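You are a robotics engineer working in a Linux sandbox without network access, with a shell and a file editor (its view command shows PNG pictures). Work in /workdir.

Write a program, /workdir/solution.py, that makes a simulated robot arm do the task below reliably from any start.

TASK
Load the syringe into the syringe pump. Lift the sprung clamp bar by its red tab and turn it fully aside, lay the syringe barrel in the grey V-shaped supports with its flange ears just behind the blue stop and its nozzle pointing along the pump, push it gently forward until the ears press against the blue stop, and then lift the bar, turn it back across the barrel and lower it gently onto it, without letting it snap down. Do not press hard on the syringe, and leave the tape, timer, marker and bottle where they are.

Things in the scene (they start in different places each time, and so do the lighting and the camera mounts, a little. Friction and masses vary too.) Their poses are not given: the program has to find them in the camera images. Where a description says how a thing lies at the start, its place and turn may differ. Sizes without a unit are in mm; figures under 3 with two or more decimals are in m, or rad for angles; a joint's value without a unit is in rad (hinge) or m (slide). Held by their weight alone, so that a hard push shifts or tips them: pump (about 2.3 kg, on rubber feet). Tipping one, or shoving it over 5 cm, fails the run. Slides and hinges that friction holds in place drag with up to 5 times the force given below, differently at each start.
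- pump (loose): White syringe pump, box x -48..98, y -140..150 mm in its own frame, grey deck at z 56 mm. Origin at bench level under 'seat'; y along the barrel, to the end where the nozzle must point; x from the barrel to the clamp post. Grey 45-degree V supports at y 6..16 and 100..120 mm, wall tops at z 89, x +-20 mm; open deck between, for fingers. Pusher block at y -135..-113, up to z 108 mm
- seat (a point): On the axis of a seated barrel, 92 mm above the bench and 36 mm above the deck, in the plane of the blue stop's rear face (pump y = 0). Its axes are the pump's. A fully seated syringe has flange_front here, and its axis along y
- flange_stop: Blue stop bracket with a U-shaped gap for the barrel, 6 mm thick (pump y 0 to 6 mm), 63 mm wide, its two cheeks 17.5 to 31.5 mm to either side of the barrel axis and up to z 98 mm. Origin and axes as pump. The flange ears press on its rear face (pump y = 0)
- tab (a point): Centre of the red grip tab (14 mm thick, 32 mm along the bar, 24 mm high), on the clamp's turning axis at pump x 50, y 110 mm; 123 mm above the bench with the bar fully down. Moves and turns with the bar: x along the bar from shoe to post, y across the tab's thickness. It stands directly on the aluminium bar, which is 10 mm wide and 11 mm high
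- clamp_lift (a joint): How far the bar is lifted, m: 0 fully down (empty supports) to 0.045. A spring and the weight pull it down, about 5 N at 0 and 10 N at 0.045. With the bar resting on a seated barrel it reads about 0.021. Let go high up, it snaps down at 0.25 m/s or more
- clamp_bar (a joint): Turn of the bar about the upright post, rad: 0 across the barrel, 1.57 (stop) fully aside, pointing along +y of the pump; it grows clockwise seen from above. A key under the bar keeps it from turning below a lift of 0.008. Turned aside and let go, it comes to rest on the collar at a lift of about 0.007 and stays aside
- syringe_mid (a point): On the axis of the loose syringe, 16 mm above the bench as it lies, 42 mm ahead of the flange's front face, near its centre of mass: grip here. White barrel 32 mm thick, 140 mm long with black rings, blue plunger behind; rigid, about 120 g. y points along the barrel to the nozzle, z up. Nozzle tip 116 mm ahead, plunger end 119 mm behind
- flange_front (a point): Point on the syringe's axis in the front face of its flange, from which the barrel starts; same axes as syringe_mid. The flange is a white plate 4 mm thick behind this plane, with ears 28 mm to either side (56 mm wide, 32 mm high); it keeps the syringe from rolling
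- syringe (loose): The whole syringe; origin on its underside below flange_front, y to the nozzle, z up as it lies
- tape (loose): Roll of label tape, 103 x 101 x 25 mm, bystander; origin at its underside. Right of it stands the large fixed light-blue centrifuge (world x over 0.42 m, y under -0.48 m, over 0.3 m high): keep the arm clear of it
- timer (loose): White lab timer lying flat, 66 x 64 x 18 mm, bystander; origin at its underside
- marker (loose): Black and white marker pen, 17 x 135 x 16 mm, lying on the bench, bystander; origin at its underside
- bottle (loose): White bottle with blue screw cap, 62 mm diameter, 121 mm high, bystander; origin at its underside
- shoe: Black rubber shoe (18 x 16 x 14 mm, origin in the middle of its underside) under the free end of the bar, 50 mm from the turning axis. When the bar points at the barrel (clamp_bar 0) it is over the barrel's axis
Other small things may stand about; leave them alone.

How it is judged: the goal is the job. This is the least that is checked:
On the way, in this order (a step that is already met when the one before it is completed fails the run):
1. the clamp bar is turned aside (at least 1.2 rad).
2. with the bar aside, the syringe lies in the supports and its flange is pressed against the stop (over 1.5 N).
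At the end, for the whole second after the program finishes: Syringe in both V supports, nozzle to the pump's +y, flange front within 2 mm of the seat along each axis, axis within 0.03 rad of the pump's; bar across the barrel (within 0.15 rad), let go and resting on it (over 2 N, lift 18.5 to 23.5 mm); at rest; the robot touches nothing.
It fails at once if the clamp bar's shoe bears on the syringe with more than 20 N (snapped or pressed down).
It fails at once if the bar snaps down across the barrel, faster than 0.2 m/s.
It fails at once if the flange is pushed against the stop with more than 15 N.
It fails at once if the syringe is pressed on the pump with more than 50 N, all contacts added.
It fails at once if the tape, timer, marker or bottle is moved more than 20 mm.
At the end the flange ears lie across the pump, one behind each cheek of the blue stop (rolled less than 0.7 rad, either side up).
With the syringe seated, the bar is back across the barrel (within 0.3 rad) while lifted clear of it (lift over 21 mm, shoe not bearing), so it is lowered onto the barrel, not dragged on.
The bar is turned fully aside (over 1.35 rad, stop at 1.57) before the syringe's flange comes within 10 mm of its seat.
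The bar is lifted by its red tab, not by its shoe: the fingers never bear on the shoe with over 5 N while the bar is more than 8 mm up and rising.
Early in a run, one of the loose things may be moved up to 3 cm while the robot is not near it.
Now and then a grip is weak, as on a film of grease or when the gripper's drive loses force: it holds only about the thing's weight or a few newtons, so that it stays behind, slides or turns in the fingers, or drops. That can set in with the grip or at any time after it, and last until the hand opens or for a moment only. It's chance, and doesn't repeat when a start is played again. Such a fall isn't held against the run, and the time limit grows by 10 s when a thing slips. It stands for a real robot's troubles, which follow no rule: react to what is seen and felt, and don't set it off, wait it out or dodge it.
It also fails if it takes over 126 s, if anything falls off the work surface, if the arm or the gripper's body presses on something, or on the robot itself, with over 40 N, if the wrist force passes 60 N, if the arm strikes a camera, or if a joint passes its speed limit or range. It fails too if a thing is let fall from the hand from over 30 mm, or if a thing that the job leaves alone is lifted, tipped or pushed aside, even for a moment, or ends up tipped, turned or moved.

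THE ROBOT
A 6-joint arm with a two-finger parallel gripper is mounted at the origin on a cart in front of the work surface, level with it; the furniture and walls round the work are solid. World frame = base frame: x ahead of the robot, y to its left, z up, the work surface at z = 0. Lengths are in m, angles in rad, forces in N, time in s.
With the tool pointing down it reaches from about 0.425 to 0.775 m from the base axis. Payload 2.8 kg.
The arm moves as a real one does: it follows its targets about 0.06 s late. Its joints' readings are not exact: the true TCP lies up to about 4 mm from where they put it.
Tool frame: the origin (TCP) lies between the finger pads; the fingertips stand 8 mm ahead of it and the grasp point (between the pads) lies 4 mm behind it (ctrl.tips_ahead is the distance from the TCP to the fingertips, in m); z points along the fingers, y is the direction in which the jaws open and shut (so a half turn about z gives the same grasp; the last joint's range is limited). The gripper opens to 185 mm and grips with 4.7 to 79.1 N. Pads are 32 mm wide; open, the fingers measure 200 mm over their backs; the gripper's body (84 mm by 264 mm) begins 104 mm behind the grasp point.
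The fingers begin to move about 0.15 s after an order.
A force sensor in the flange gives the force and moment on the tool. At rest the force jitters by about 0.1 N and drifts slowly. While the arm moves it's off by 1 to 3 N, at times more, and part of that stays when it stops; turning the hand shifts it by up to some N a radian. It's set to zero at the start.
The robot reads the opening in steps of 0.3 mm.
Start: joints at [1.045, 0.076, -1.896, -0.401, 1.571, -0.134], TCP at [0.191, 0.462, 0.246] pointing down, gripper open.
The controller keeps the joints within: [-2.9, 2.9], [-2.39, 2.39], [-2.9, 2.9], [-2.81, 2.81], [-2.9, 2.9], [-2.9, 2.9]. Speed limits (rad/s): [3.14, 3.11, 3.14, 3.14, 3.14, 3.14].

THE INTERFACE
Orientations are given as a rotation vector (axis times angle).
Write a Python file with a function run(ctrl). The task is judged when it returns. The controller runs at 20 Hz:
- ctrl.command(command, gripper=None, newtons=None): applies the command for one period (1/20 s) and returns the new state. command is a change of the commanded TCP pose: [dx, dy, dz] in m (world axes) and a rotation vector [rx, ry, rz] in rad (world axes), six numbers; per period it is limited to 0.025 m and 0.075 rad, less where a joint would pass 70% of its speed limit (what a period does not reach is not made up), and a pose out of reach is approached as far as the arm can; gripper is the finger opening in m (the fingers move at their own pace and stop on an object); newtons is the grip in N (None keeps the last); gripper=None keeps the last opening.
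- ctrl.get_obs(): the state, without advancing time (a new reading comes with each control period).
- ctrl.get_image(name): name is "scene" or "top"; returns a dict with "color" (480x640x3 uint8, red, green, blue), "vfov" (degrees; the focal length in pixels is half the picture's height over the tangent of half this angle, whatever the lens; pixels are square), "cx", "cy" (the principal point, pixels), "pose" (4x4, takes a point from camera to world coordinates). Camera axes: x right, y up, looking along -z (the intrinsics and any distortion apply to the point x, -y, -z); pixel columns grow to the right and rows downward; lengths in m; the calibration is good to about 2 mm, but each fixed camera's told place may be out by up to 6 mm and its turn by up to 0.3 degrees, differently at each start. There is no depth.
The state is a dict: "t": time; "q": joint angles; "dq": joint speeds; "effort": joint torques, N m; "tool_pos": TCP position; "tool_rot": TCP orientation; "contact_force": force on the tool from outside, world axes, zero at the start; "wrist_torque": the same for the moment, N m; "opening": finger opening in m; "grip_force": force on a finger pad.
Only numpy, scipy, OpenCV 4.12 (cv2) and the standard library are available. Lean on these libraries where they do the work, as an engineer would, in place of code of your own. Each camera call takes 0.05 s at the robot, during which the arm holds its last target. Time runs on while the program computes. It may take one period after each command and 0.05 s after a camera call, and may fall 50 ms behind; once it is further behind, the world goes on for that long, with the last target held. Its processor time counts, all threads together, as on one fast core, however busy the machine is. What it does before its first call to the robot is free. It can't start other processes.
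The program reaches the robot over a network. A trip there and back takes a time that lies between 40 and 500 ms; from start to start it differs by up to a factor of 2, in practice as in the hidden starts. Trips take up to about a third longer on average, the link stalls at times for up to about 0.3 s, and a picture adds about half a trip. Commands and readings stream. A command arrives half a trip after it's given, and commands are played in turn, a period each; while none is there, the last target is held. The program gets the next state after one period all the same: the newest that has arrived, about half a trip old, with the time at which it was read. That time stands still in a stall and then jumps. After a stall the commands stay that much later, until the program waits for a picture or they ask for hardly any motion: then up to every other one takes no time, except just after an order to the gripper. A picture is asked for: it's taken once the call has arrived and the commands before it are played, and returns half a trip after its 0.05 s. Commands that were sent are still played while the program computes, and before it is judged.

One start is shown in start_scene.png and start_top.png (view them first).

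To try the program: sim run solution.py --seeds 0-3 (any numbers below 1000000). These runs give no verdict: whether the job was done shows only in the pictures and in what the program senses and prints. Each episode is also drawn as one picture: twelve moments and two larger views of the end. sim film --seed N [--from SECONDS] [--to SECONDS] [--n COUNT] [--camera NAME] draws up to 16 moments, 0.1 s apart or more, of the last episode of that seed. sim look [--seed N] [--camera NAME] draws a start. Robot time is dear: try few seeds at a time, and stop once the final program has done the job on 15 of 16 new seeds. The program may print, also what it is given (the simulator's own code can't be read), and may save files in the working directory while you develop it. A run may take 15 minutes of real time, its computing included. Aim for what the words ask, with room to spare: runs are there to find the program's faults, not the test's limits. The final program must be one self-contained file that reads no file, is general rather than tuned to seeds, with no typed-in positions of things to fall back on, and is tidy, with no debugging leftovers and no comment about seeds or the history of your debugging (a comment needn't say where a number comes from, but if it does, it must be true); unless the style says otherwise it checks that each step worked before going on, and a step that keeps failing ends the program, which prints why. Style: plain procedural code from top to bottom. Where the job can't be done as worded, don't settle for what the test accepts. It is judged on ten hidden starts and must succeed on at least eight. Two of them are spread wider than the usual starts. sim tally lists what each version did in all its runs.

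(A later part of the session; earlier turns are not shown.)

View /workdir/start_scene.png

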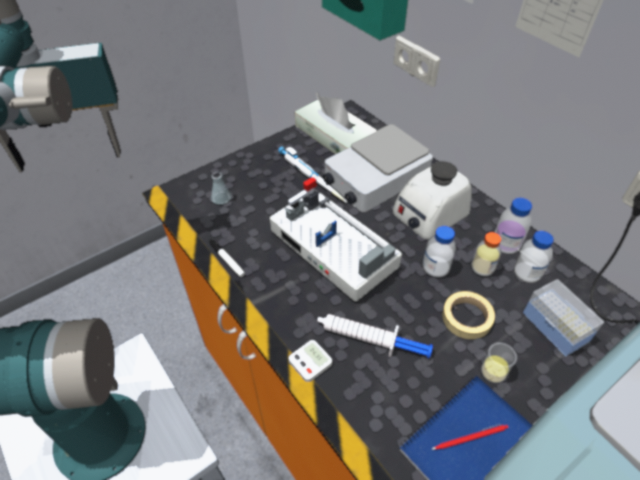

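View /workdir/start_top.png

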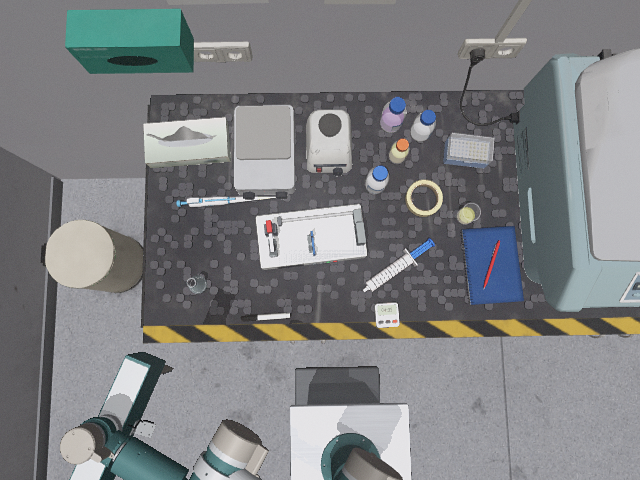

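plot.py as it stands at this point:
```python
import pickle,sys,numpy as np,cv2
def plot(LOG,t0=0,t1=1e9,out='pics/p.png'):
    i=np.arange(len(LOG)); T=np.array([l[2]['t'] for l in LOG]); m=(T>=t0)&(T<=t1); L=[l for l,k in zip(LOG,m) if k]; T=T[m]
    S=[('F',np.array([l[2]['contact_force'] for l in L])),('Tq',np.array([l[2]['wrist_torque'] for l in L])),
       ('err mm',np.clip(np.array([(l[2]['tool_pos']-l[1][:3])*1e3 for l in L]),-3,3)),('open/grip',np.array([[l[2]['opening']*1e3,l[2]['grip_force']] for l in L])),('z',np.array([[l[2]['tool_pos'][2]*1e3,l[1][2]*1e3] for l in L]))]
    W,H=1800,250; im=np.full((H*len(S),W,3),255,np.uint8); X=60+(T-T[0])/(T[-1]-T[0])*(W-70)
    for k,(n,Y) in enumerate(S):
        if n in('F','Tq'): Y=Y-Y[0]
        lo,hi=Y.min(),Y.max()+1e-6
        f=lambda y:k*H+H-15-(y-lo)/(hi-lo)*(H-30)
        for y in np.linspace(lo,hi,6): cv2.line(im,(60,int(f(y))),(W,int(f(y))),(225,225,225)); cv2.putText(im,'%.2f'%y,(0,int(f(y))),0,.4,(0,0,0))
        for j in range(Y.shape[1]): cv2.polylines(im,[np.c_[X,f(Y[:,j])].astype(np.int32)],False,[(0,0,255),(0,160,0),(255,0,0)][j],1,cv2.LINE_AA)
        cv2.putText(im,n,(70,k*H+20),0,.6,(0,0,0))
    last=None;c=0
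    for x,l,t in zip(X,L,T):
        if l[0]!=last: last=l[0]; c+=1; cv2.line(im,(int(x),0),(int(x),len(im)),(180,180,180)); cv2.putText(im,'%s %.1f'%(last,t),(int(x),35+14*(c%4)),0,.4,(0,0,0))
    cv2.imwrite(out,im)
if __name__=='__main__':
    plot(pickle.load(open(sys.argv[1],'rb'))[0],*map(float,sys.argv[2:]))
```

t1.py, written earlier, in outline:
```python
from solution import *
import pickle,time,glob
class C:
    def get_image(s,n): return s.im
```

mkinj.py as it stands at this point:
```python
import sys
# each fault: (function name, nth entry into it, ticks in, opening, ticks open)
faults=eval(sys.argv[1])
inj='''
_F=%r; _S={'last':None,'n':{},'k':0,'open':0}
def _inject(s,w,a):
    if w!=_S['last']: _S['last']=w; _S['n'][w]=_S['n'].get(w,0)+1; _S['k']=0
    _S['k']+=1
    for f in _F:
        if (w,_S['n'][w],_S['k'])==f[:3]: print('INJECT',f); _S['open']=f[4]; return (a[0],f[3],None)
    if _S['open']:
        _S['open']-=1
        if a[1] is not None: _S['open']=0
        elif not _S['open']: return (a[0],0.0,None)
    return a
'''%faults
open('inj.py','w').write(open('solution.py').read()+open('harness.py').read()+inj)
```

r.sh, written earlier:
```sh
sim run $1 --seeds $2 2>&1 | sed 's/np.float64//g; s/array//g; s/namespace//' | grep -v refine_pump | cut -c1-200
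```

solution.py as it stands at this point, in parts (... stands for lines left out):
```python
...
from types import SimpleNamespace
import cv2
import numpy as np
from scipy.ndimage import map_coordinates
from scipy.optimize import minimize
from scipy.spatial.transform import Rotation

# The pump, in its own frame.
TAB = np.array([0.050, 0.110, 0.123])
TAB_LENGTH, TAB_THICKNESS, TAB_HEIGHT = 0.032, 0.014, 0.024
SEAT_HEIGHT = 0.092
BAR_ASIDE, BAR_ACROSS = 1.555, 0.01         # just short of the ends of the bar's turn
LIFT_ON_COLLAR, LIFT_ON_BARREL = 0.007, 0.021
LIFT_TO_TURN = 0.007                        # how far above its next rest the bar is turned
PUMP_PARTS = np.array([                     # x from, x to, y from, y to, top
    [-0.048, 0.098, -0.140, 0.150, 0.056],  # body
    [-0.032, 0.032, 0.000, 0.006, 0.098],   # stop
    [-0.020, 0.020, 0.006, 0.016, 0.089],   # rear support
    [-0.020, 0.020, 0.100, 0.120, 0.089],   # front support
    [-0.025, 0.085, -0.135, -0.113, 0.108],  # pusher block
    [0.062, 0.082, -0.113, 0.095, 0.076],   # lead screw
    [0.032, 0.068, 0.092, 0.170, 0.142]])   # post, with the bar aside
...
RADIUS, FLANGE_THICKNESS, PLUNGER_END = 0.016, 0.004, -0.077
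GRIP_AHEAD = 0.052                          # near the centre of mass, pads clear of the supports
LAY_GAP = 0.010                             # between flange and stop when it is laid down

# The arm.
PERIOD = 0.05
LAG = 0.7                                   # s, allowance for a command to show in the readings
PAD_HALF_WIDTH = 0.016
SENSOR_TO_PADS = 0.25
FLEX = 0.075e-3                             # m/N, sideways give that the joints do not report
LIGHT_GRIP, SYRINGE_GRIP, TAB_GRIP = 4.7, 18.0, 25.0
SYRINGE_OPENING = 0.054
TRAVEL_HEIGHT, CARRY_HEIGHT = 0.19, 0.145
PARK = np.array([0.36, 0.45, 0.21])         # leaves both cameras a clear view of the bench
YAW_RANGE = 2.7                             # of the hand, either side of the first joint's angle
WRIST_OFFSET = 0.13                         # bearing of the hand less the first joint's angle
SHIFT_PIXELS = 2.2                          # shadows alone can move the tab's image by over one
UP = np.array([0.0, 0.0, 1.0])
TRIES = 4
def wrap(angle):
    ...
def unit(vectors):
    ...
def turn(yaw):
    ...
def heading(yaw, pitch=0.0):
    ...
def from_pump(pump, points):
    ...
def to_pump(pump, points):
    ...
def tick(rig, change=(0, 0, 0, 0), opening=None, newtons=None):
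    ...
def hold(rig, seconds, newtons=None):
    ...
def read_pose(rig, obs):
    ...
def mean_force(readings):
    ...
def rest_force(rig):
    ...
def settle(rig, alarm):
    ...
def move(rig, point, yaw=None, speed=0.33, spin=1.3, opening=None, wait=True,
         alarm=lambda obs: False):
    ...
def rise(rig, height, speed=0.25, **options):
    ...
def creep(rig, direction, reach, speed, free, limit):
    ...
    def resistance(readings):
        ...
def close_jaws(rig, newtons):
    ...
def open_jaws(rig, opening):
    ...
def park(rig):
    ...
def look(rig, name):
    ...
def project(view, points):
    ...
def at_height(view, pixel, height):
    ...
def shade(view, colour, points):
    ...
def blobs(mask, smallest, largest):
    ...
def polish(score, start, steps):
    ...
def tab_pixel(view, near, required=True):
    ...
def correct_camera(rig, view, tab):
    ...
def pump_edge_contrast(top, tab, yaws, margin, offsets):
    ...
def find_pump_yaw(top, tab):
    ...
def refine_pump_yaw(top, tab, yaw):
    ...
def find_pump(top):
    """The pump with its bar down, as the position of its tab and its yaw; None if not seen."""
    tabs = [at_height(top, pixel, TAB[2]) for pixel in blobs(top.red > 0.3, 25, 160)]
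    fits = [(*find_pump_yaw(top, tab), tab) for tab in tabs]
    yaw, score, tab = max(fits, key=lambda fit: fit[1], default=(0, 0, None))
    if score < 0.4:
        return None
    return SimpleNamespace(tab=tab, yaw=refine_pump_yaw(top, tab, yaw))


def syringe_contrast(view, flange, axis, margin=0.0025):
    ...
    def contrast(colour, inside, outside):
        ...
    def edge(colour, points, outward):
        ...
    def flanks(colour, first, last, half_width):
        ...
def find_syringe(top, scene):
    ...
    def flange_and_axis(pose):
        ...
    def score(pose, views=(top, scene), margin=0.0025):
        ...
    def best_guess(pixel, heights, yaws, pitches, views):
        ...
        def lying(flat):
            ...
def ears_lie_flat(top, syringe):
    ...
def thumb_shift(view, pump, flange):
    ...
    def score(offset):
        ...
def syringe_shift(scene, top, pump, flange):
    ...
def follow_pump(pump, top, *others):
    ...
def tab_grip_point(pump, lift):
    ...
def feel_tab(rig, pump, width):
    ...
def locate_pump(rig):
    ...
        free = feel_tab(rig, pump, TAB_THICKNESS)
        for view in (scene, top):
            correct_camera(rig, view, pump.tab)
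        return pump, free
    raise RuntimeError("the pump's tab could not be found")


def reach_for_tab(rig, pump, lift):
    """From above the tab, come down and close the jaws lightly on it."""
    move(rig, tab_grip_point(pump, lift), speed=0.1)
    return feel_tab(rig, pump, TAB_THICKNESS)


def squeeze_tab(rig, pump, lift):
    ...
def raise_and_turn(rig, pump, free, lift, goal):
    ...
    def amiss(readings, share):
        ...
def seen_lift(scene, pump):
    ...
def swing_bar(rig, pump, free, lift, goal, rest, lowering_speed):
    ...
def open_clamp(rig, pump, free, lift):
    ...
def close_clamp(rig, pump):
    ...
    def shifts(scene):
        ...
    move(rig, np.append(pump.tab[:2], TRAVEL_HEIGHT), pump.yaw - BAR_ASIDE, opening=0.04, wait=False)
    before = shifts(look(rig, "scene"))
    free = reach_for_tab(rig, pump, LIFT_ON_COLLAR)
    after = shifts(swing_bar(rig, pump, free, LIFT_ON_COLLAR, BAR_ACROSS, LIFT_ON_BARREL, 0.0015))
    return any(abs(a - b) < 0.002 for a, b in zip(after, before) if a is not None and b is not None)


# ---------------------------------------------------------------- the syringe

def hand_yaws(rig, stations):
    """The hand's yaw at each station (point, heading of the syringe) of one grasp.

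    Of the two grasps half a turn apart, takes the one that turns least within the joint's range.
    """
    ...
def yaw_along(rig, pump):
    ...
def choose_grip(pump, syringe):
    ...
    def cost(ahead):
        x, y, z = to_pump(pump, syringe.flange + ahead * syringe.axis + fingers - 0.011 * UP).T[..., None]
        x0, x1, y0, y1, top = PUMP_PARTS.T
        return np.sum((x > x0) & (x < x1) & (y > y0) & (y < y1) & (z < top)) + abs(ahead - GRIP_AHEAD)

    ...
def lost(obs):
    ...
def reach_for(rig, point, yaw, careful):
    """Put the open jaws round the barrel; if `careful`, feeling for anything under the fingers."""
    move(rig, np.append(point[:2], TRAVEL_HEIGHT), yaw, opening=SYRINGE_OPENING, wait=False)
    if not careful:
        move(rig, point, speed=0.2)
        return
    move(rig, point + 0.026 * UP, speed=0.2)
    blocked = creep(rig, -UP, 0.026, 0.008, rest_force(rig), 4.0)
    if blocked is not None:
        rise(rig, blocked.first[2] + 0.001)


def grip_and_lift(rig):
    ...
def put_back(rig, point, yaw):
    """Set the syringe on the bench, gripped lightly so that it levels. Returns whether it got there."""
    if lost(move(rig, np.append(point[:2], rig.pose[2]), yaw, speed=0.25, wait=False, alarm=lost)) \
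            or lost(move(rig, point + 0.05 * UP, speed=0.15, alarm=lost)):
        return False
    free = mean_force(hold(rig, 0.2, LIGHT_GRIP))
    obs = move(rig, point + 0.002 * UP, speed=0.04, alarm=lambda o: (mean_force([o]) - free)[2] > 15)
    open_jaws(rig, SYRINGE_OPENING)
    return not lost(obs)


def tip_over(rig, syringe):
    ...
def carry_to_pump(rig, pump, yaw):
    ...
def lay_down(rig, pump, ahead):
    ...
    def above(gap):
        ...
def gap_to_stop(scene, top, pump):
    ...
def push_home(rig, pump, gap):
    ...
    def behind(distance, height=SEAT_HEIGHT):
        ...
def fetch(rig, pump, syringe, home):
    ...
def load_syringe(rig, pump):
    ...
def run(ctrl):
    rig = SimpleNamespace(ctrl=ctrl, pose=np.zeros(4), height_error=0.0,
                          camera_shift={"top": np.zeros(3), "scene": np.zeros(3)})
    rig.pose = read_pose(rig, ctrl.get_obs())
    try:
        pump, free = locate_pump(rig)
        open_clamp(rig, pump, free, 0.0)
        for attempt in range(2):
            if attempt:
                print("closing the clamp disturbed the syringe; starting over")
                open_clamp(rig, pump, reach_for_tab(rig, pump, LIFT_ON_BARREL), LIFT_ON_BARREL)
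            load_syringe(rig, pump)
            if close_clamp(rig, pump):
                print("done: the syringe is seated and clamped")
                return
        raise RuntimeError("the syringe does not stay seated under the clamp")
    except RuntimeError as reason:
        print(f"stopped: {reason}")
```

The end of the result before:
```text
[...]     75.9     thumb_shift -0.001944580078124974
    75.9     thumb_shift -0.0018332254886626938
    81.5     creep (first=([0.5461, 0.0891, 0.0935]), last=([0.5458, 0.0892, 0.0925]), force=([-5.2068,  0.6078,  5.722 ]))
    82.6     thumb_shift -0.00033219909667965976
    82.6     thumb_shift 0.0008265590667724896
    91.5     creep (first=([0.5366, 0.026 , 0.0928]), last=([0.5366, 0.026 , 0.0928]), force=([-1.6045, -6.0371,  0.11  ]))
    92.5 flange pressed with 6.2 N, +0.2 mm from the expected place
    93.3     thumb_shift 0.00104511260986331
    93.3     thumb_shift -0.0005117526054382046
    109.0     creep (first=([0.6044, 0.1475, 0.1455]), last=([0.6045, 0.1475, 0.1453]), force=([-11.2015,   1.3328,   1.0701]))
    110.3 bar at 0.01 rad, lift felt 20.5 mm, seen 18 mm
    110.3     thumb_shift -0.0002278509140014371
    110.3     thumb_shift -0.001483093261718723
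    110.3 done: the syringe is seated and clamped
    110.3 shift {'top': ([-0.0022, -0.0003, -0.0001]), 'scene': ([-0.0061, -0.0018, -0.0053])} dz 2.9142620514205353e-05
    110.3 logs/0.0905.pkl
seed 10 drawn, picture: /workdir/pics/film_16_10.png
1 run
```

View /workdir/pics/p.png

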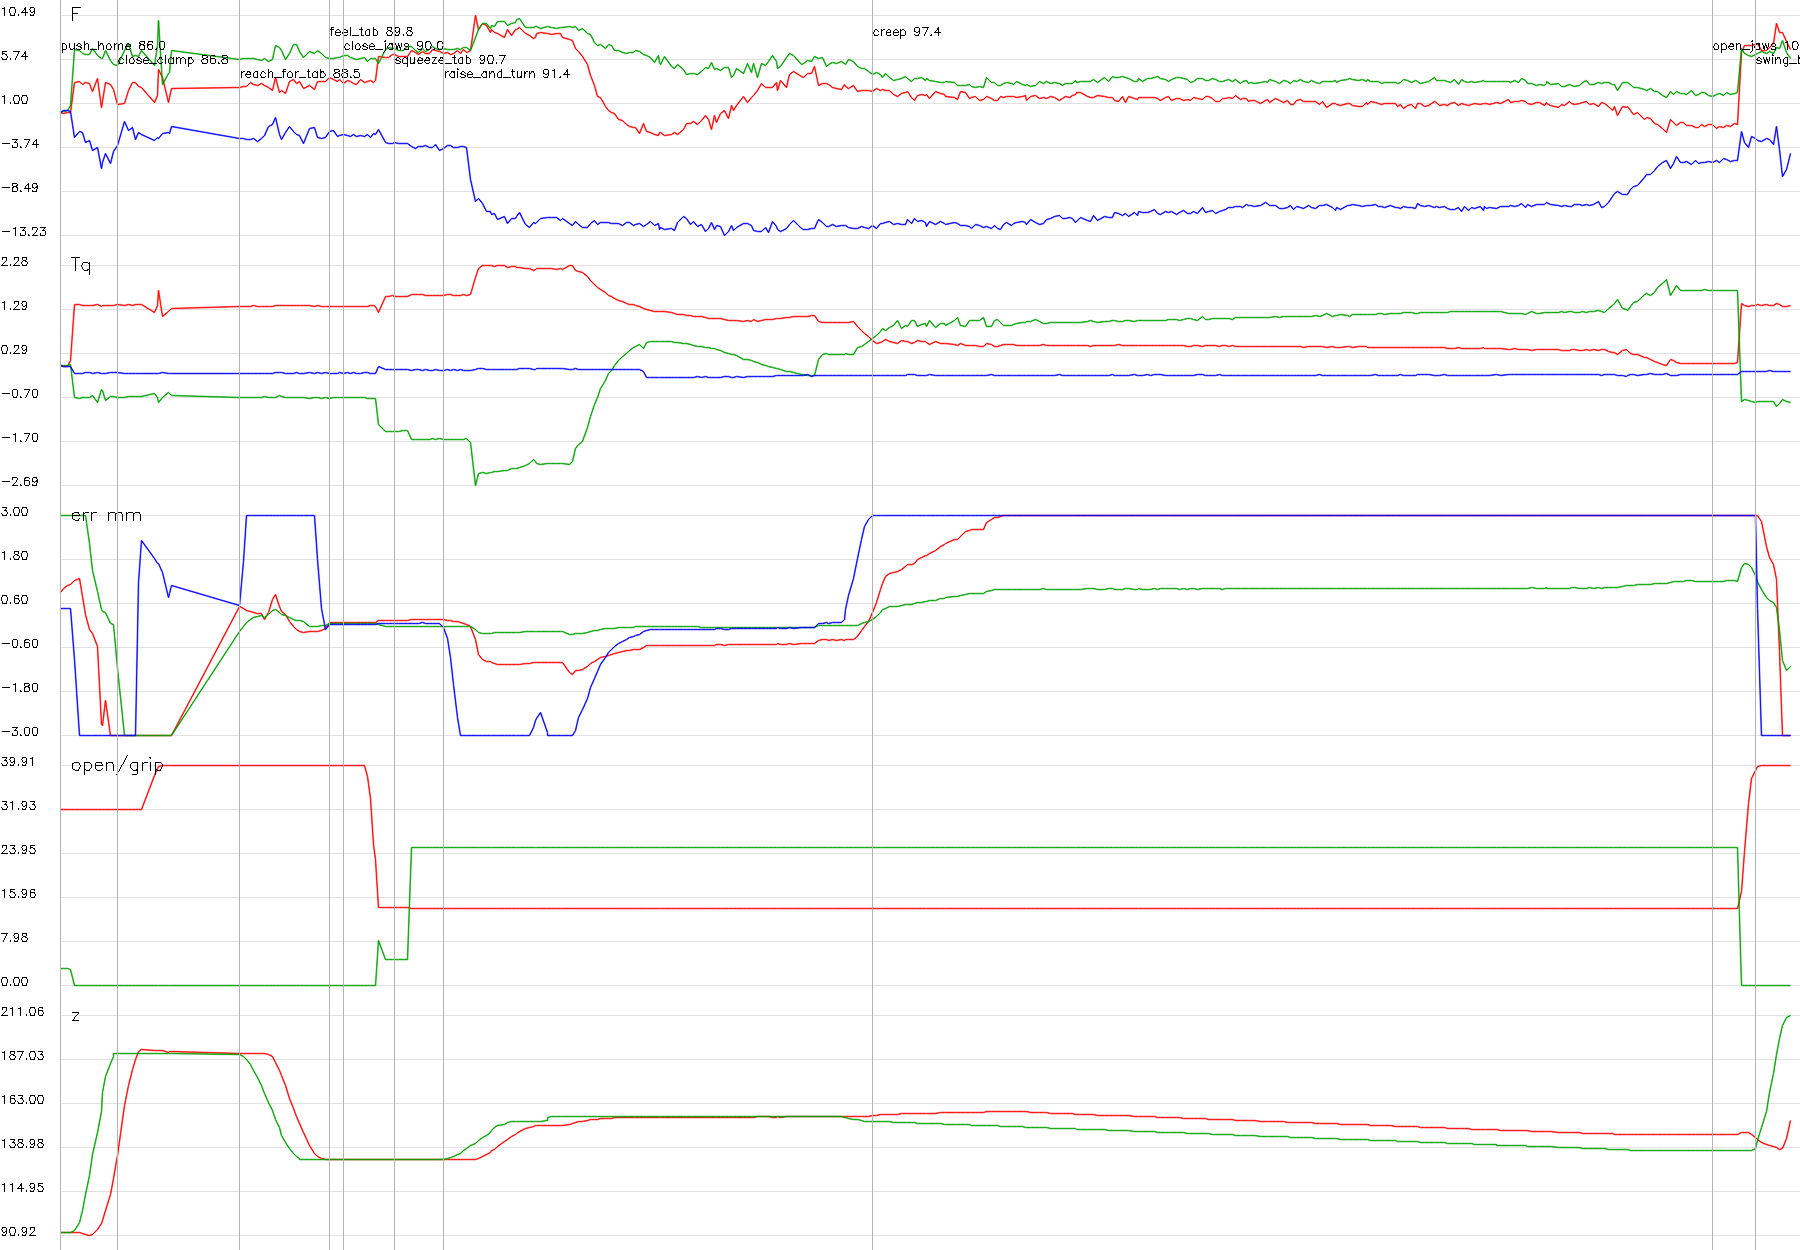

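```bash
cd /workdir; python3 plot.py logs/0.0888.pkl 61 70.5; cp pics/p.png pics/p1.png; python3 plot.py logs/0.1002.pkl 46 57; python3 - <<'E'
from t1 import *
L,I=pickle.load(open('logs/0.0888.pkl','rb'))
for l in L:
    o=l[2]
    if 65.4<o['t']<68.2: print('%.2f'%o['t'],l[0],'cmd %.2f'%(0.11-l[1][3]),'act %.2f'%(0.11-Rotation.from_rotvec(o['tool_rot']).as_euler('ZYX')[0]),'Fz %.1f Tz %.2f z %.1f open %.1f'%(o['contact_force'][2],o['wrist_torque'][2],o['tool_pos'][2]*1e3,o['opening']*1e3))
E
```

View /workdir/pics/p.png

```text
65.42 raise_and_turn cmd 0.88 act 1.16 Fz -9.3 Tz -0.06 z 153.2 open 13.8
65.47 raise_and_turn cmd 0.83 act 1.12 Fz -9.6 Tz -0.06 z 153.2 open 13.8
65.52 raise_and_turn cmd 0.79 act 1.08 Fz -9.4 Tz -0.07 z 153.2 open 13.8
65.56 raise_and_turn cmd 0.74 act 1.05 Fz -8.0 Tz -0.07 z 153.3 open 13.8
65.62 raise_and_turn cmd 0.70 act 1.00 Fz -9.6 Tz -0.07 z 153.3 open 13.8
65.67 raise_and_turn cmd 0.65 act 0.95 Fz -8.1 Tz -0.08 z 153.3 open 13.8
65.68 raise_and_turn cmd 0.61 act 0.94 Fz -8.6 Tz -0.08 z 153.3 open 13.8
65.73 raise_and_turn cmd 0.57 act 0.89 Fz -9.5 Tz -0.09 z 153.4 open 13.8
65.82 raise_and_turn cmd 0.52 act 0.82 Fz -8.9 Tz -0.09 z 153.4 open 13.8
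65.88 raise_and_turn cmd 0.48 act 0.76 Fz -8.8 Tz -0.08 z 153.4 open 13.8
65.93 raise_and_turn cmd 0.44 act 0.71 Fz -8.1 Tz -0.10 z 153.4 open 13.8
65.93 raise_and_turn cmd 0.40 act 0.71 Fz -8.1 Tz -0.10 z 153.4 open 13.8
65.98 raise_and_turn cmd 0.36 act 0.67 Fz -9.1 Tz -0.11 z 153.4 open 13.8
66.04 raise_and_turn cmd 0.33 act 0.62 Fz -8.8 Tz -0.09 z 153.4 open 13.8
66.09 raise_and_turn cmd 0.29 act 0.57 Fz -9.3 Tz -0.10 z 153.4 open 13.8
66.17 raise_and_turn cmd 0.26 act 0.50 Fz -3.9 Tz -0.15 z 154.4 open 15.7
66.22 raise_and_turn cmd 0.23 act 0.46 Fz -5.1 Tz -0.23 z 154.5 open 16.0
66.27 raise_and_turn cmd 0.20 act 0.43 Fz -4.1 Tz -0.22 z 154.5 open 16.0
66.32 raise_and_turn cmd 0.17 act 0.39 Fz -4.9 Tz -0.23 z 154.5 open 16.0
66.35 raise_and_turn cmd 0.14 act 0.36 Fz -4.5 Tz -0.23 z 154.5 open 16.0
66.40 raise_and_turn cmd 0.12 act 0.33 Fz -4.0 Tz -0.24 z 154.5 open 16.0
66.47 raise_and_turn cmd 0.10 act 0.28 Fz -4.1 Tz -0.22 z 154.5 open 13.8
66.53 raise_and_turn cmd 0.08 act 0.24 Fz -4.1 Tz -0.22 z 154.5 open 13.8
66.58 raise_and_turn cmd 0.06 act 0.21 Fz -4.7 Tz -0.22 z 154.5 open 13.8
66.63 raise_and_turn cmd 0.05 act 0.18 Fz -3.9 Tz -0.21 z 154.5 open 13.8
66.67 raise_and_turn cmd 0.04 act 0.16 Fz -5.5 Tz -0.22 z 154.5 open 13.8
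66.72 raise_and_turn cmd 0.03 act 0.14 Fz -4.6 Tz -0.22 z 154.5 open 13.8
66.78 raise_and_turn cmd 0.02 act 0.11 Fz -4.8 Tz -0.22 z 154.5 open 13.8
66.83 raise_and_turn cmd 0.02 act 0.09 Fz -4.5 Tz -0.21 z 154.6 open 13.8
66.88 raise_and_turn cmd 0.02 act 0.07 Fz -5.0 Tz -0.20 z 154.6 open 13.8
66.91 raise_and_turn cmd 0.02 act 0.06 Fz -4.8 Tz -0.22 z 154.6 open 13.8
66.96 raise_and_turn cmd 0.02 act 0.05 Fz -5.1 Tz -0.22 z 154.6 open 13.8
67.03 raise_and_turn cmd 0.02 act 0.03 Fz -5.2 Tz -0.21 z 154.6 open 13.8
67.08 raise_and_turn cmd 0.02 act 0.03 Fz -4.7 Tz -0.22 z 154.6 open 13.8
67.12 raise_and_turn cmd 0.02 act 0.02 Fz -5.0 Tz -0.23 z 154.6 open 13.8
67.17 raise_and_turn cmd 0.02 act 0.02 Fz -5.1 Tz -0.22 z 154.6 open 13.8
67.22 raise_and_turn cmd 0.02 act 0.02 Fz -4.7 Tz -0.22 z 154.6 open 13.8
67.28 raise_and_turn cmd 0.02 act 0.02 Fz -4.7 Tz -0.21 z 154.6 open 13.8
67.33 raise_and_turn cmd 0.02 act 0.02 Fz -4.9 Tz -0.21 z 154.6 open 13.8
67.38 raise_and_turn cmd 0.02 act 0.02 Fz -5.0 Tz -0.22 z 154.6 open 13.8
67.42 raise_and_turn cmd 0.02 act 0.02 Fz -4.9 Tz -0.23 z 154.6 open 13.8
67.47 creep cmd 0.02 act 0.02 Fz -5.1 Tz -0.22 z 154.6 open 13.8
67.53 creep cmd 0.02 act 0.02 Fz -4.7 Tz -0.22 z 154.6 open 13.8
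67.57 creep cmd 0.02 act 0.02 Fz -4.9 Tz -0.22 z 154.6 open 13.8
67.62 creep cmd 0.02 act 0.02 Fz -6.6 Tz -0.17 z 154.6 open 13.8
67.68 creep cmd 0.02 act 0.02 Fz -8.1 Tz -0.13 z 154.6 open 13.8
67.72 creep cmd 0.02 act 0.01 Fz -8.5 Tz -0.11 z 154.7 open 13.8
67.77 creep cmd 0.02 act 0.01 Fz -8.3 Tz -0.11 z 154.7 open 13.8
67.83 creep cmd 0.02 act 0.01 Fz -7.6 Tz -0.11 z 154.6 open 13.8
67.88 creep cmd 0.02 act 0.01 Fz -5.5 Tz -0.12 z 154.5 open 13.8
67.92 creep cmd 0.02 act 0.01 Fz -3.3 Tz -0.11 z 154.4 open 13.8
67.97 creep cmd 0.02 act 0.01 Fz -2.5 Tz -0.10 z 154.4 open 13.8
68.02 creep cmd 0.02 act 0.01 Fz -2.3 Tz -0.10 z 154.4 open 13.8
68.08 creep cmd 0.02 act 0.01 Fz -1.9 Tz -0.10 z 154.3 open 13.8
68.12 creep cmd 0.02 act 0.01 Fz -1.5 Tz -0.10 z 154.3 open 13.8
68.13 creep cmd 0.02 act 0.01 Fz -1.3 Tz -0.10 z 154.3 open 13.8
68.18 creep cmd 0.02 act 0.01 Fz -1.1 Tz -0.10 z 154.3 open 13.8
```

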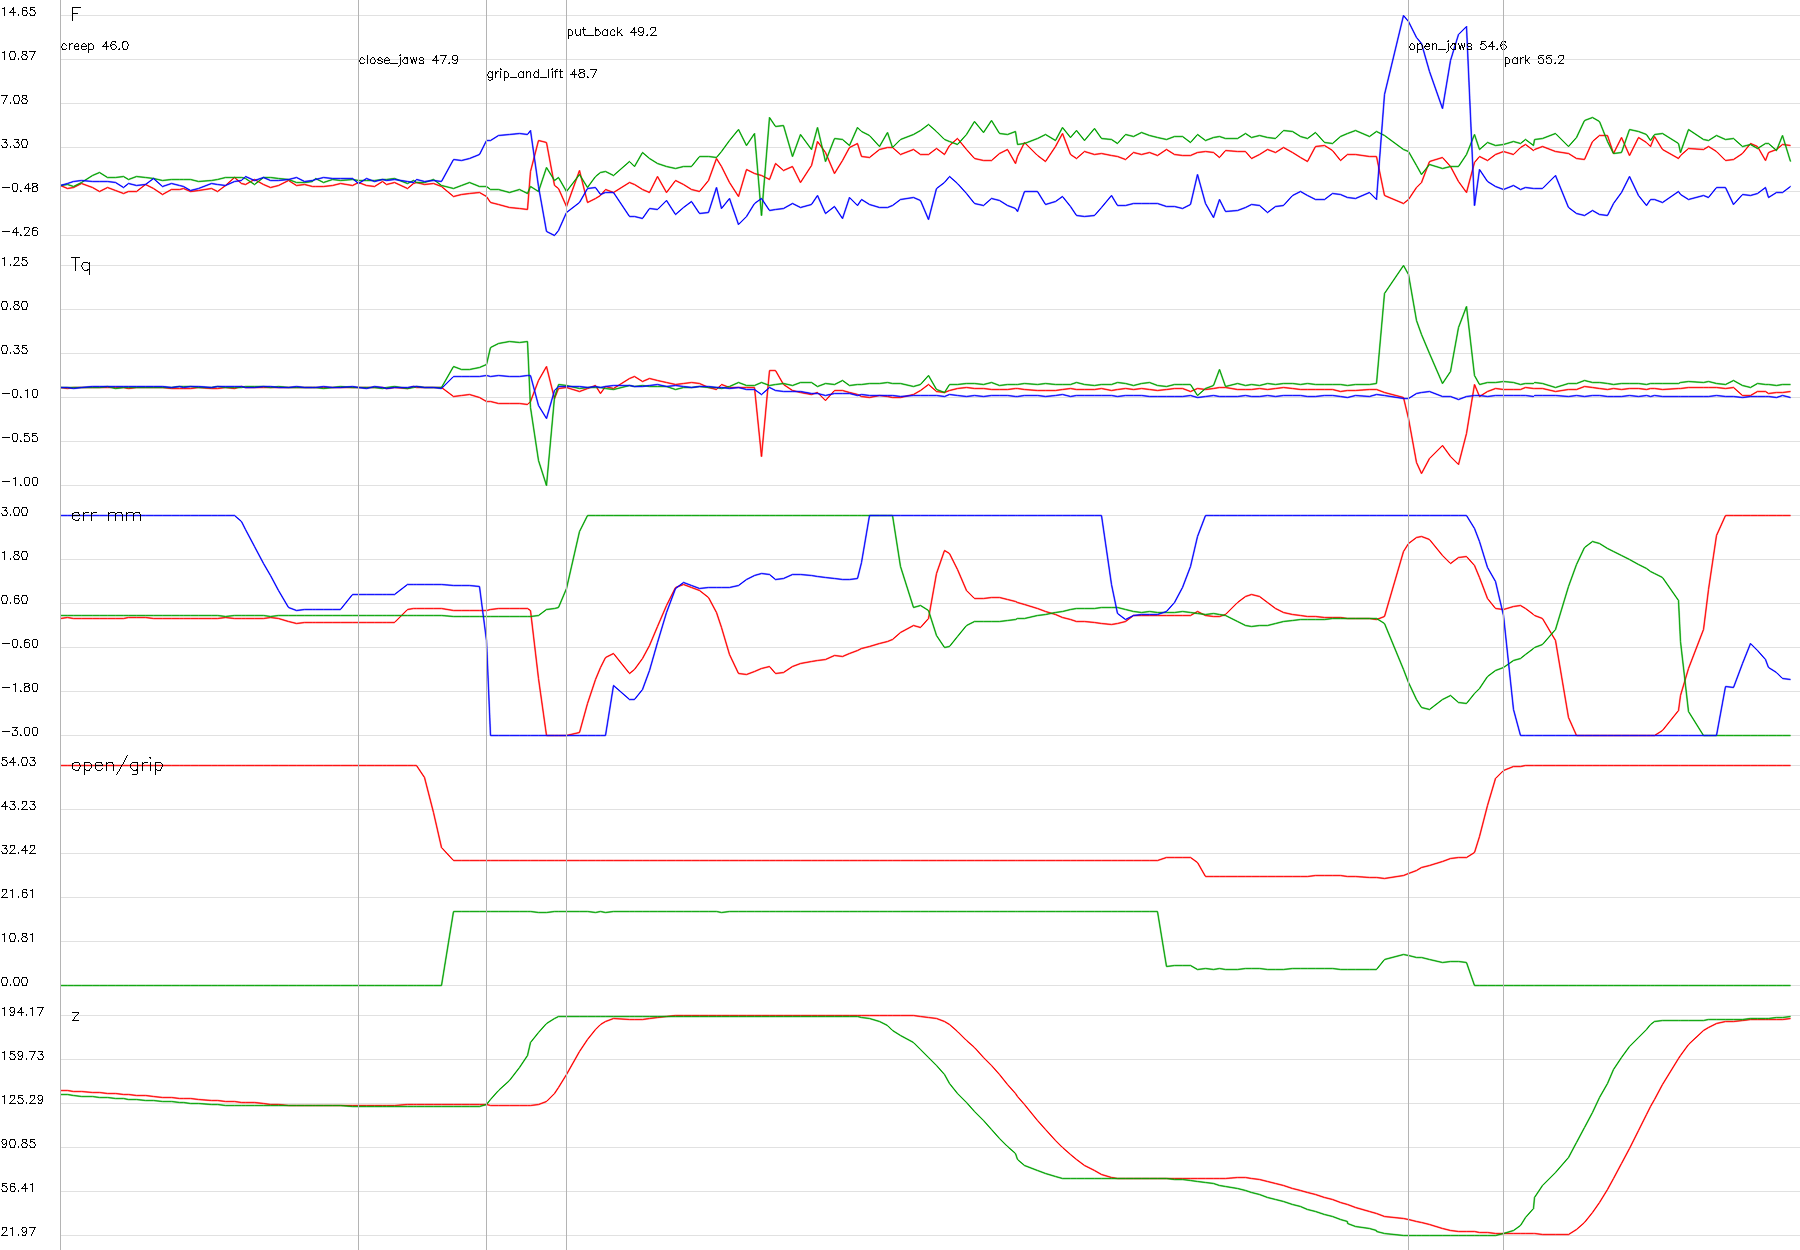

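```bash
cd /workdir; python3 - <<'E'
from t1 import *
for f in sorted(glob.glob('logs/*')):
    L,I=pickle.load(open(f,'rb')); segs=[];cur=None
    for i,l in enumerate(L):
        if l[0]=='feel_tab': free=l[2]['contact_force'][2]
        if l[0]=='raise_and_turn':
            if cur is None: cur=[]; segs.append(cur); y0=l[1][3]
            if abs(l[1][3]-y0)>0.01: cur.append((free-l[2]['contact_force'][2],l[2]['wrist_torque'][2]))
        else: cur=None
    print(f,[('%.1f/%.1f dTz %.2f'%(np.min(np.array(s)[:,0]),np.median(np.array(s)[:,0]),np.abs(np.array(s)[:,1]-s[0][1]).max())) for s in segs if s])
E
python3 - <<'E'
s=open('/workdir/solution.py').read()
def rep(a,b):
    global s
    assert s.count(a)==1,(a,s.count(a))
    s=s.replace(a,b)
def cut(a,b,new):
    global s
    i=s.index(a); j=s.index(b,i); s=s[:i]+new+s[j:]
rep("SimpleNamespace(tab=tab, yaw=refine_pump_yaw(top, tab, yaw))","SimpleNamespace(tab=tab, yaw=refine_pump_yaw(top, tab, yaw), lift=0.0)")
rep('"""The pump with its bar down, as the position of its tab and its yaw; None if not seen."""','"""The pump: its tab\'s position with the bar down, its yaw and the bar\'s lift. None if not seen."""')
rep("LIFT_TO_TURN = 0.007                        # how far above its next rest the bar is turned","LIFT_TO_TURN = 0.007                        # how far above its rests the bar is turned")
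rep("SENSOR_TO_PADS = 0.25\n","SENSOR_TO_PADS = 0.25\n")
cut('def reach_for_tab','# ---------------------------------------------------------------- the syringe','''def reach_for_tab(rig, pump):
    """From above the tab, come down and close the jaws lightly on it."""
    move(rig, tab_grip_point(pump, pump.lift), speed=0.1)
    return feel_tab(rig, pump, TAB_THICKNESS)


def squeeze_tab(rig, pump):
    if np.linalg.norm((pump.tab - rig.pose[:3])[:2]) > 0.0007:
        tick(rig, opening=0.04)
        hold(rig, 0.2)
        move(rig, tab_grip_point(pump, pump.lift), speed=0.02, wait=False)
    tick(rig, opening=0.0, newtons=TAB_GRIP)
    hold(rig, 0.6)


def raise_and_turn(rig, pump, free, lift, goal):
    """Raise the gripped bar to `lift` and turn it to `goal`. Returns whether it stayed in the air."""
    spring = 5 + 5 * lift / 0.045
    point = tab_grip_point(pump, lift)
    obs = move(rig, point, speed=0.03)
    short = point[2] - read_pose(rig, obs)[2]
    if short > 0.002:
        point = point + short * UP
        move(rig, point, speed=0.03, wait=False)
        obs = hold(rig, LAG)[-1]
    twist = obs["wrist_torque"][2]

    def amiss(readings):
        """The spring has stopped pulling on the hand, or the bar resists the turn."""
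        return (free - mean_force(readings))[2] < 0.7 * spring \\
            or abs(readings[-1]["wrist_torque"][2] - twist) > 0.45 \\
            or abs(readings[-1]["opening"] - TAB_THICKNESS) > 0.002

    start = sound = rig.pose[3]
    readings = hold(rig, 0.2)
    for _ in range(2 * TRIES):
        if amiss(readings[-4:]):
            break
        obs = move(rig, point, pump.yaw - goal, spin=0.9, alarm=lambda o: amiss([o]))
        if not amiss([obs]):
            return True
        yaw = read_pose(rig, obs)[3]
        sound = yaw + np.clip(start - yaw, -0.08, 0.08)
        readings = hold(rig, LAG + 0.2)
    # Turning back to before the trouble unjams the bar, and undoes its drag on the barrel.
    move(rig, point, sound, spin=0.6)
    return False


def lower_bar(rig, free, aloft, speed):
    """Lower the bar until the spring pulls on the hand with under 3.5 N. Returns that contact."""
    top = read_pose(rig, tick(rig))[2]
    if aloft:
        # Reversing the loaded joints takes some millimetres of command before the hand moves.
        move(rig, rig.pose[:3] - 0.012 * UP, speed=0.0045, wait=False,
             alarm=lambda o: read_pose(rig, o)[2] < top - 0.0003 or (free - mean_force([o]))[2] < 4.5)
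    down = creep(rig, -UP, 0.045, speed, free, -3.5)
    if down is None:
        raise RuntimeError("the bar does not come to rest")
    return down, top - down.first[2]


def seen_lift(scene, pump):
    """How far the bar is lifted, from where its tab shows in the scene camera."""
    low = project(scene, pump.tab)
    per_metre = (project(scene, pump.tab + 0.02 * UP) - low) / 0.02
    return (tab_pixel(scene, pump.tab) - low) @ per_metre / (per_metre @ per_metre)


def swing_bar(rig, pump, free, goal, rest, lowering_speed):
    """With the jaws on the tab, lift the bar, turn it to `goal` and lower it to `rest`.

    Leaves the hand above the tab. Returns whether it worked, and a picture of the result.
    """
    squeeze_tab(rig, pump)
    aloft = raise_and_turn(rig, pump, free, max(pump.lift, rest) + LIFT_TO_TURN, goal)
    down, descent = lower_bar(rig, free, aloft, lowering_speed)
    # The loaded arm strays sideways a little and can take the pump with it.
    pump.tab[:2] = (down.last + FLEX * down.force)[:2]
    open_jaws(rig, 0.04)
    rise(rig, TRAVEL_HEIGHT + rest)
    scene = look(rig, "scene")

    felt, seen = down.first[2] - tab_grip_point(pump, 0)[2], seen_lift(scene, pump)
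    print(f"bar at {pump.yaw - rig.pose[3]:.2f} rad, lift felt {1000 * felt:.1f} mm, seen {1000 * seen:.0f} mm")
    # A slip or a fresh grip can spoil the lift that is felt, and shadows the one that is seen.
    worked = aloft and descent > 0.002 and (abs(felt - rest) < 0.0025 or abs(seen - rest) < 0.004)
    pump.lift = rest if worked else np.clip(seen, 0, LIFT_ON_BARREL)
    if not worked:
        print("the bar slipped or stuck")
    return worked, scene


def open_clamp(rig, pump, free):
    """With the jaws on the tab, turn the bar aside."""
    for attempt in range(TRIES):
        if attempt:
            free = reach_for_tab(rig, pump)
        worked, scene = swing_bar(rig, pump, free, BAR_ASIDE, LIFT_ON_COLLAR, 0.003)
        if worked:
            correct_camera(rig, scene, pump.tab + LIFT_ON_COLLAR * UP)
            return
    raise RuntimeError("the bar could not be turned aside")


def close_clamp(rig, pump):
    """Bring the bar down on the barrel. Returns False as soon as the syringe has left its seat."""
    def shifts(scene):
        seat = from_pump(pump, (0, 0, SEAT_HEIGHT))
        return [thumb_shift(view, pump, seat) for view in (scene, look(rig, "top"))]

    move(rig, np.append(pump.tab[:2], TRAVEL_HEIGHT), pump.yaw - BAR_ASIDE, opening=0.04, wait=False)
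    before = shifts(look(rig, "scene"))
    for _ in range(TRIES):
        worked, scene = swing_bar(rig, pump, reach_for_tab(rig, pump), BAR_ACROSS, LIFT_ON_BARREL, 0.0015)
        changes = [abs(a - b) for a, b in zip(shifts(scene), before) if a is not None and b is not None]
        # The cameras' noise must not undo a clean swing, which cannot have touched the syringe.
        if min(changes, default=np.inf) > (0.003 if worked else 0.0015):
            return False
        if worked:
            return True
    raise RuntimeError("the bar could not be lowered onto the barrel")


''')
rep("open_clamp(rig, pump, free, 0.0)","open_clamp(rig, pump, free)")
rep("open_clamp(rig, pump, reach_for_tab(rig, pump, LIFT_ON_BARREL), LIFT_ON_BARREL)","open_clamp(rig, pump, reach_for_tab(rig, pump))")
rep('''    move(rig, point + 0.026 * UP, speed=0.2)
    blocked = creep(rig, -UP, 0.026, 0.008, rest_force(rig), 4.0)
''','''    move(rig, point + 0.026 * UP, speed=0.2)
    # Off the bench its height is less sure, so go deeper to be certain of passing its middle.
    blocked = creep(rig, -UP, min(0.031, rig.pose[2] - RADIUS), 0.008, rest_force(rig), 4.0)
''')
rep("fingers - 0.011 * UP","fingers - 0.014 * UP")
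rep("obs = move(rig, point + 0.002 * UP, speed=0.04,","obs = move(rig, point, speed=0.04,")
rep("    return not lost(obs)\n\n\ndef tip_over","    return not lost(obs)\n\n\ndef tip_over")
open('/workdir/solution.py','w').write(s)
E
python3 -m pyflakes solution.py; python3 mkinj.py "[('raise_and_turn',2,62,0.016,6)]"; sh r.sh inj.py 8 | grep -v creep;  python3 mkinj.py "[('raise_and_turn',2,48,0.016,6)]"; sh r.sh inj.py 11 | grep -v creep
```

```text
logs/0.0888.pkl ['5.9/7.2 dTz 0.17', '4.2/8.7 dTz 0.24']
logs/0.0897.pkl ['6.2/7.2 dTz 0.03', '8.7/9.8 dTz 0.18']
logs/0.0905.pkl ['5.3/7.3 dTz 0.09', '8.2/9.2 dTz 0.13']
logs/0.0990.pkl ['5.6/6.9 dTz 0.06', '7.4/8.6 dTz 0.20']
logs/0.1002.pkl ['5.7/6.7 dTz 0.08', '7.8/9.0 dTz 0.17']
logs/0.1085.pkl ['5.4/6.6 dTz 0.03', '7.9/8.9 dTz 0.17']
logs/0.1106.pkl ['6.0/7.6 dTz 0.16', '7.7/9.3 dTz 0.28']
logs/0.1150.pkl ['5.8/7.1 dTz 0.51', '8.0/9.0 dTz 0.36']
logs/0.1214.pkl ['5.4/6.9 dTz 0.20', '7.6/9.0 dTz 0.26']
seed 8: stopped at 126.01 s: out of time (126.01 s, 0.4 s of it while the program computed)
  peaks (forces smoothed over 0.04 s; joint_speed as a share of its limit): {'wrist_N': 13.22, 'joint_speed': 0.56}
  printed:
    0.0     find_pump (tab=([0.5015, 0.2605, 0.123 ]), yaw=(0.11413855140115801), lift=0.0)
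    26.1 bar at 1.56 rad, lift felt 7.6 mm, seen 5 mm
    27.9     find_syringe (flange=([ 0.6013, -0.108 ,  0.016 ]), axis=([-0.781 , -0.6246,  0.    ]), yaw=(-2.4670021925563757), on_bench=np.True_)
    36.4 the syringe slipped; looking for it again
    40.5     find_syringe (flange=([ 0.6019, -0.1077,  0.016 ]), axis=([-0.7858, -0.6185,  0.    ]), yaw=(-2.4747976532665303), on_bench=np.True_)
    51.6     thumb_shift -0.0014299926757812232
    51.6     thumb_shift -0.003841888427734351
    58.6     thumb_shift 0.002461135864257843
    58.6     thumb_shift 0.001904647827148467
    67.3 flange pressed with 6.1 N, -0.2 mm from the expected place
    68.1     thumb_shift 0.0006131401062012005
    68.1     thumb_shift -4.683113098141756e-05
    74.7 INJECT ('raise_and_turn', 2, 62, 0.016, 6)
    86.3 bar at 0.76 rad, lift felt 23.8 mm, seen 8 mm
    86.3 the bar slipped or stuck
    86.3     thumb_shift 0.0007278804779053021
    86.3     thumb_shift -0.0014272918701171606
    103.9 bar at 0.01 rad, lift felt 20.9 mm, seen 20 mm
    103.9     thumb_shift -0.006584787368774393
    103.9     thumb_shift -0.01025913715362547
    103.9 closing the clamp disturbed the syringe; starting over
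    123.2 bar at 1.56 rad, lift felt 7.5 mm, seen 7 mm
    124.8     find_syringe (flange=([0.4705, 0.1392, 0.0881]), axis=([-0.0388,  0.9966, -0.0733]), yaw=(1.609710720772007), on_bench=np.False_)
    124.8     thumb_shift 0.0009801177978515912
    124.8     thumb_shift -0.0011086549758910864
    124.8 shift {'top': ([-0.0021,  0.0033,  0.0002]), 'scene': ([-0.0084,  0.0028, -0.0016])} dz 5.365334167586888e-05
    124.8 logs/0.0888.pkl
seed 8 drawn, picture: /workdir/pics/film_17_8.png
1 run
seed 11: ran (118.07 s, 0.22 s of it while the program computed)
  peaks (forces smoothed over 0.04 s; joint_speed as a share of its limit): {'wrist_N': 14.56, 'joint_speed': 0.43}
  printed:
    0.0     find_pump (tab=([0.5604, 0.2969, 0.123 ]), yaw=(-0.187995961672359), lift=0.0)
    31.0 bar at 1.47 rad, lift felt 8.8 mm, seen 5 mm
    31.0 the bar slipped or stuck
    36.9 INJECT ('raise_and_turn', 2, 48, 0.016, 6)
    40.1 bar at 1.47 rad, lift felt 16.3 mm, seen 4 mm
    40.1 the bar slipped or stuck
    55.0 bar at 1.47 rad, lift felt 4.2 mm, seen 4 mm
    55.0 the bar slipped or stuck
    67.8 bar at 1.55 rad, lift felt 4.2 mm, seen 4 mm
    69.6     find_syringe (flange=([ 0.5372, -0.1275,  0.016 ]), axis=([ 0.617 , -0.7869,  0.    ]), yaw=(-0.9058096599450615), on_bench=np.True_)
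    81.4     thumb_shift -0.0005107421874999723
    81.4     thumb_shift 0.00028848266601565274
    88.3     thumb_shift 0.00043947601318362233
    88.3     thumb_shift 0.0018150634765625295
    97.0 flange pressed with 5.2 N, -0.1 mm from the expected place
    100.8     thumb_shift -0.0003386573791503629
    100.8     thumb_shift -0.0010479125976562231
    115.8 bar at 0.01 rad, lift felt 21.0 mm, seen 21 mm
    115.8     thumb_shift -0.0006008167266845434
    115.8     thumb_shift 0.01329064941406254
    115.8 done: the syringe is seated and clamped
    115.8 shift {'top': ([0.0053, 0.0029, 0.0013]), 'scene': ([0.0012, 0.0013, 0.0021])} dz 8.451892965100072e-05
    115.8 logs/0.0910.pkl
seed 11 drawn, picture: /workdir/pics/film_18_11.png
1 run
```

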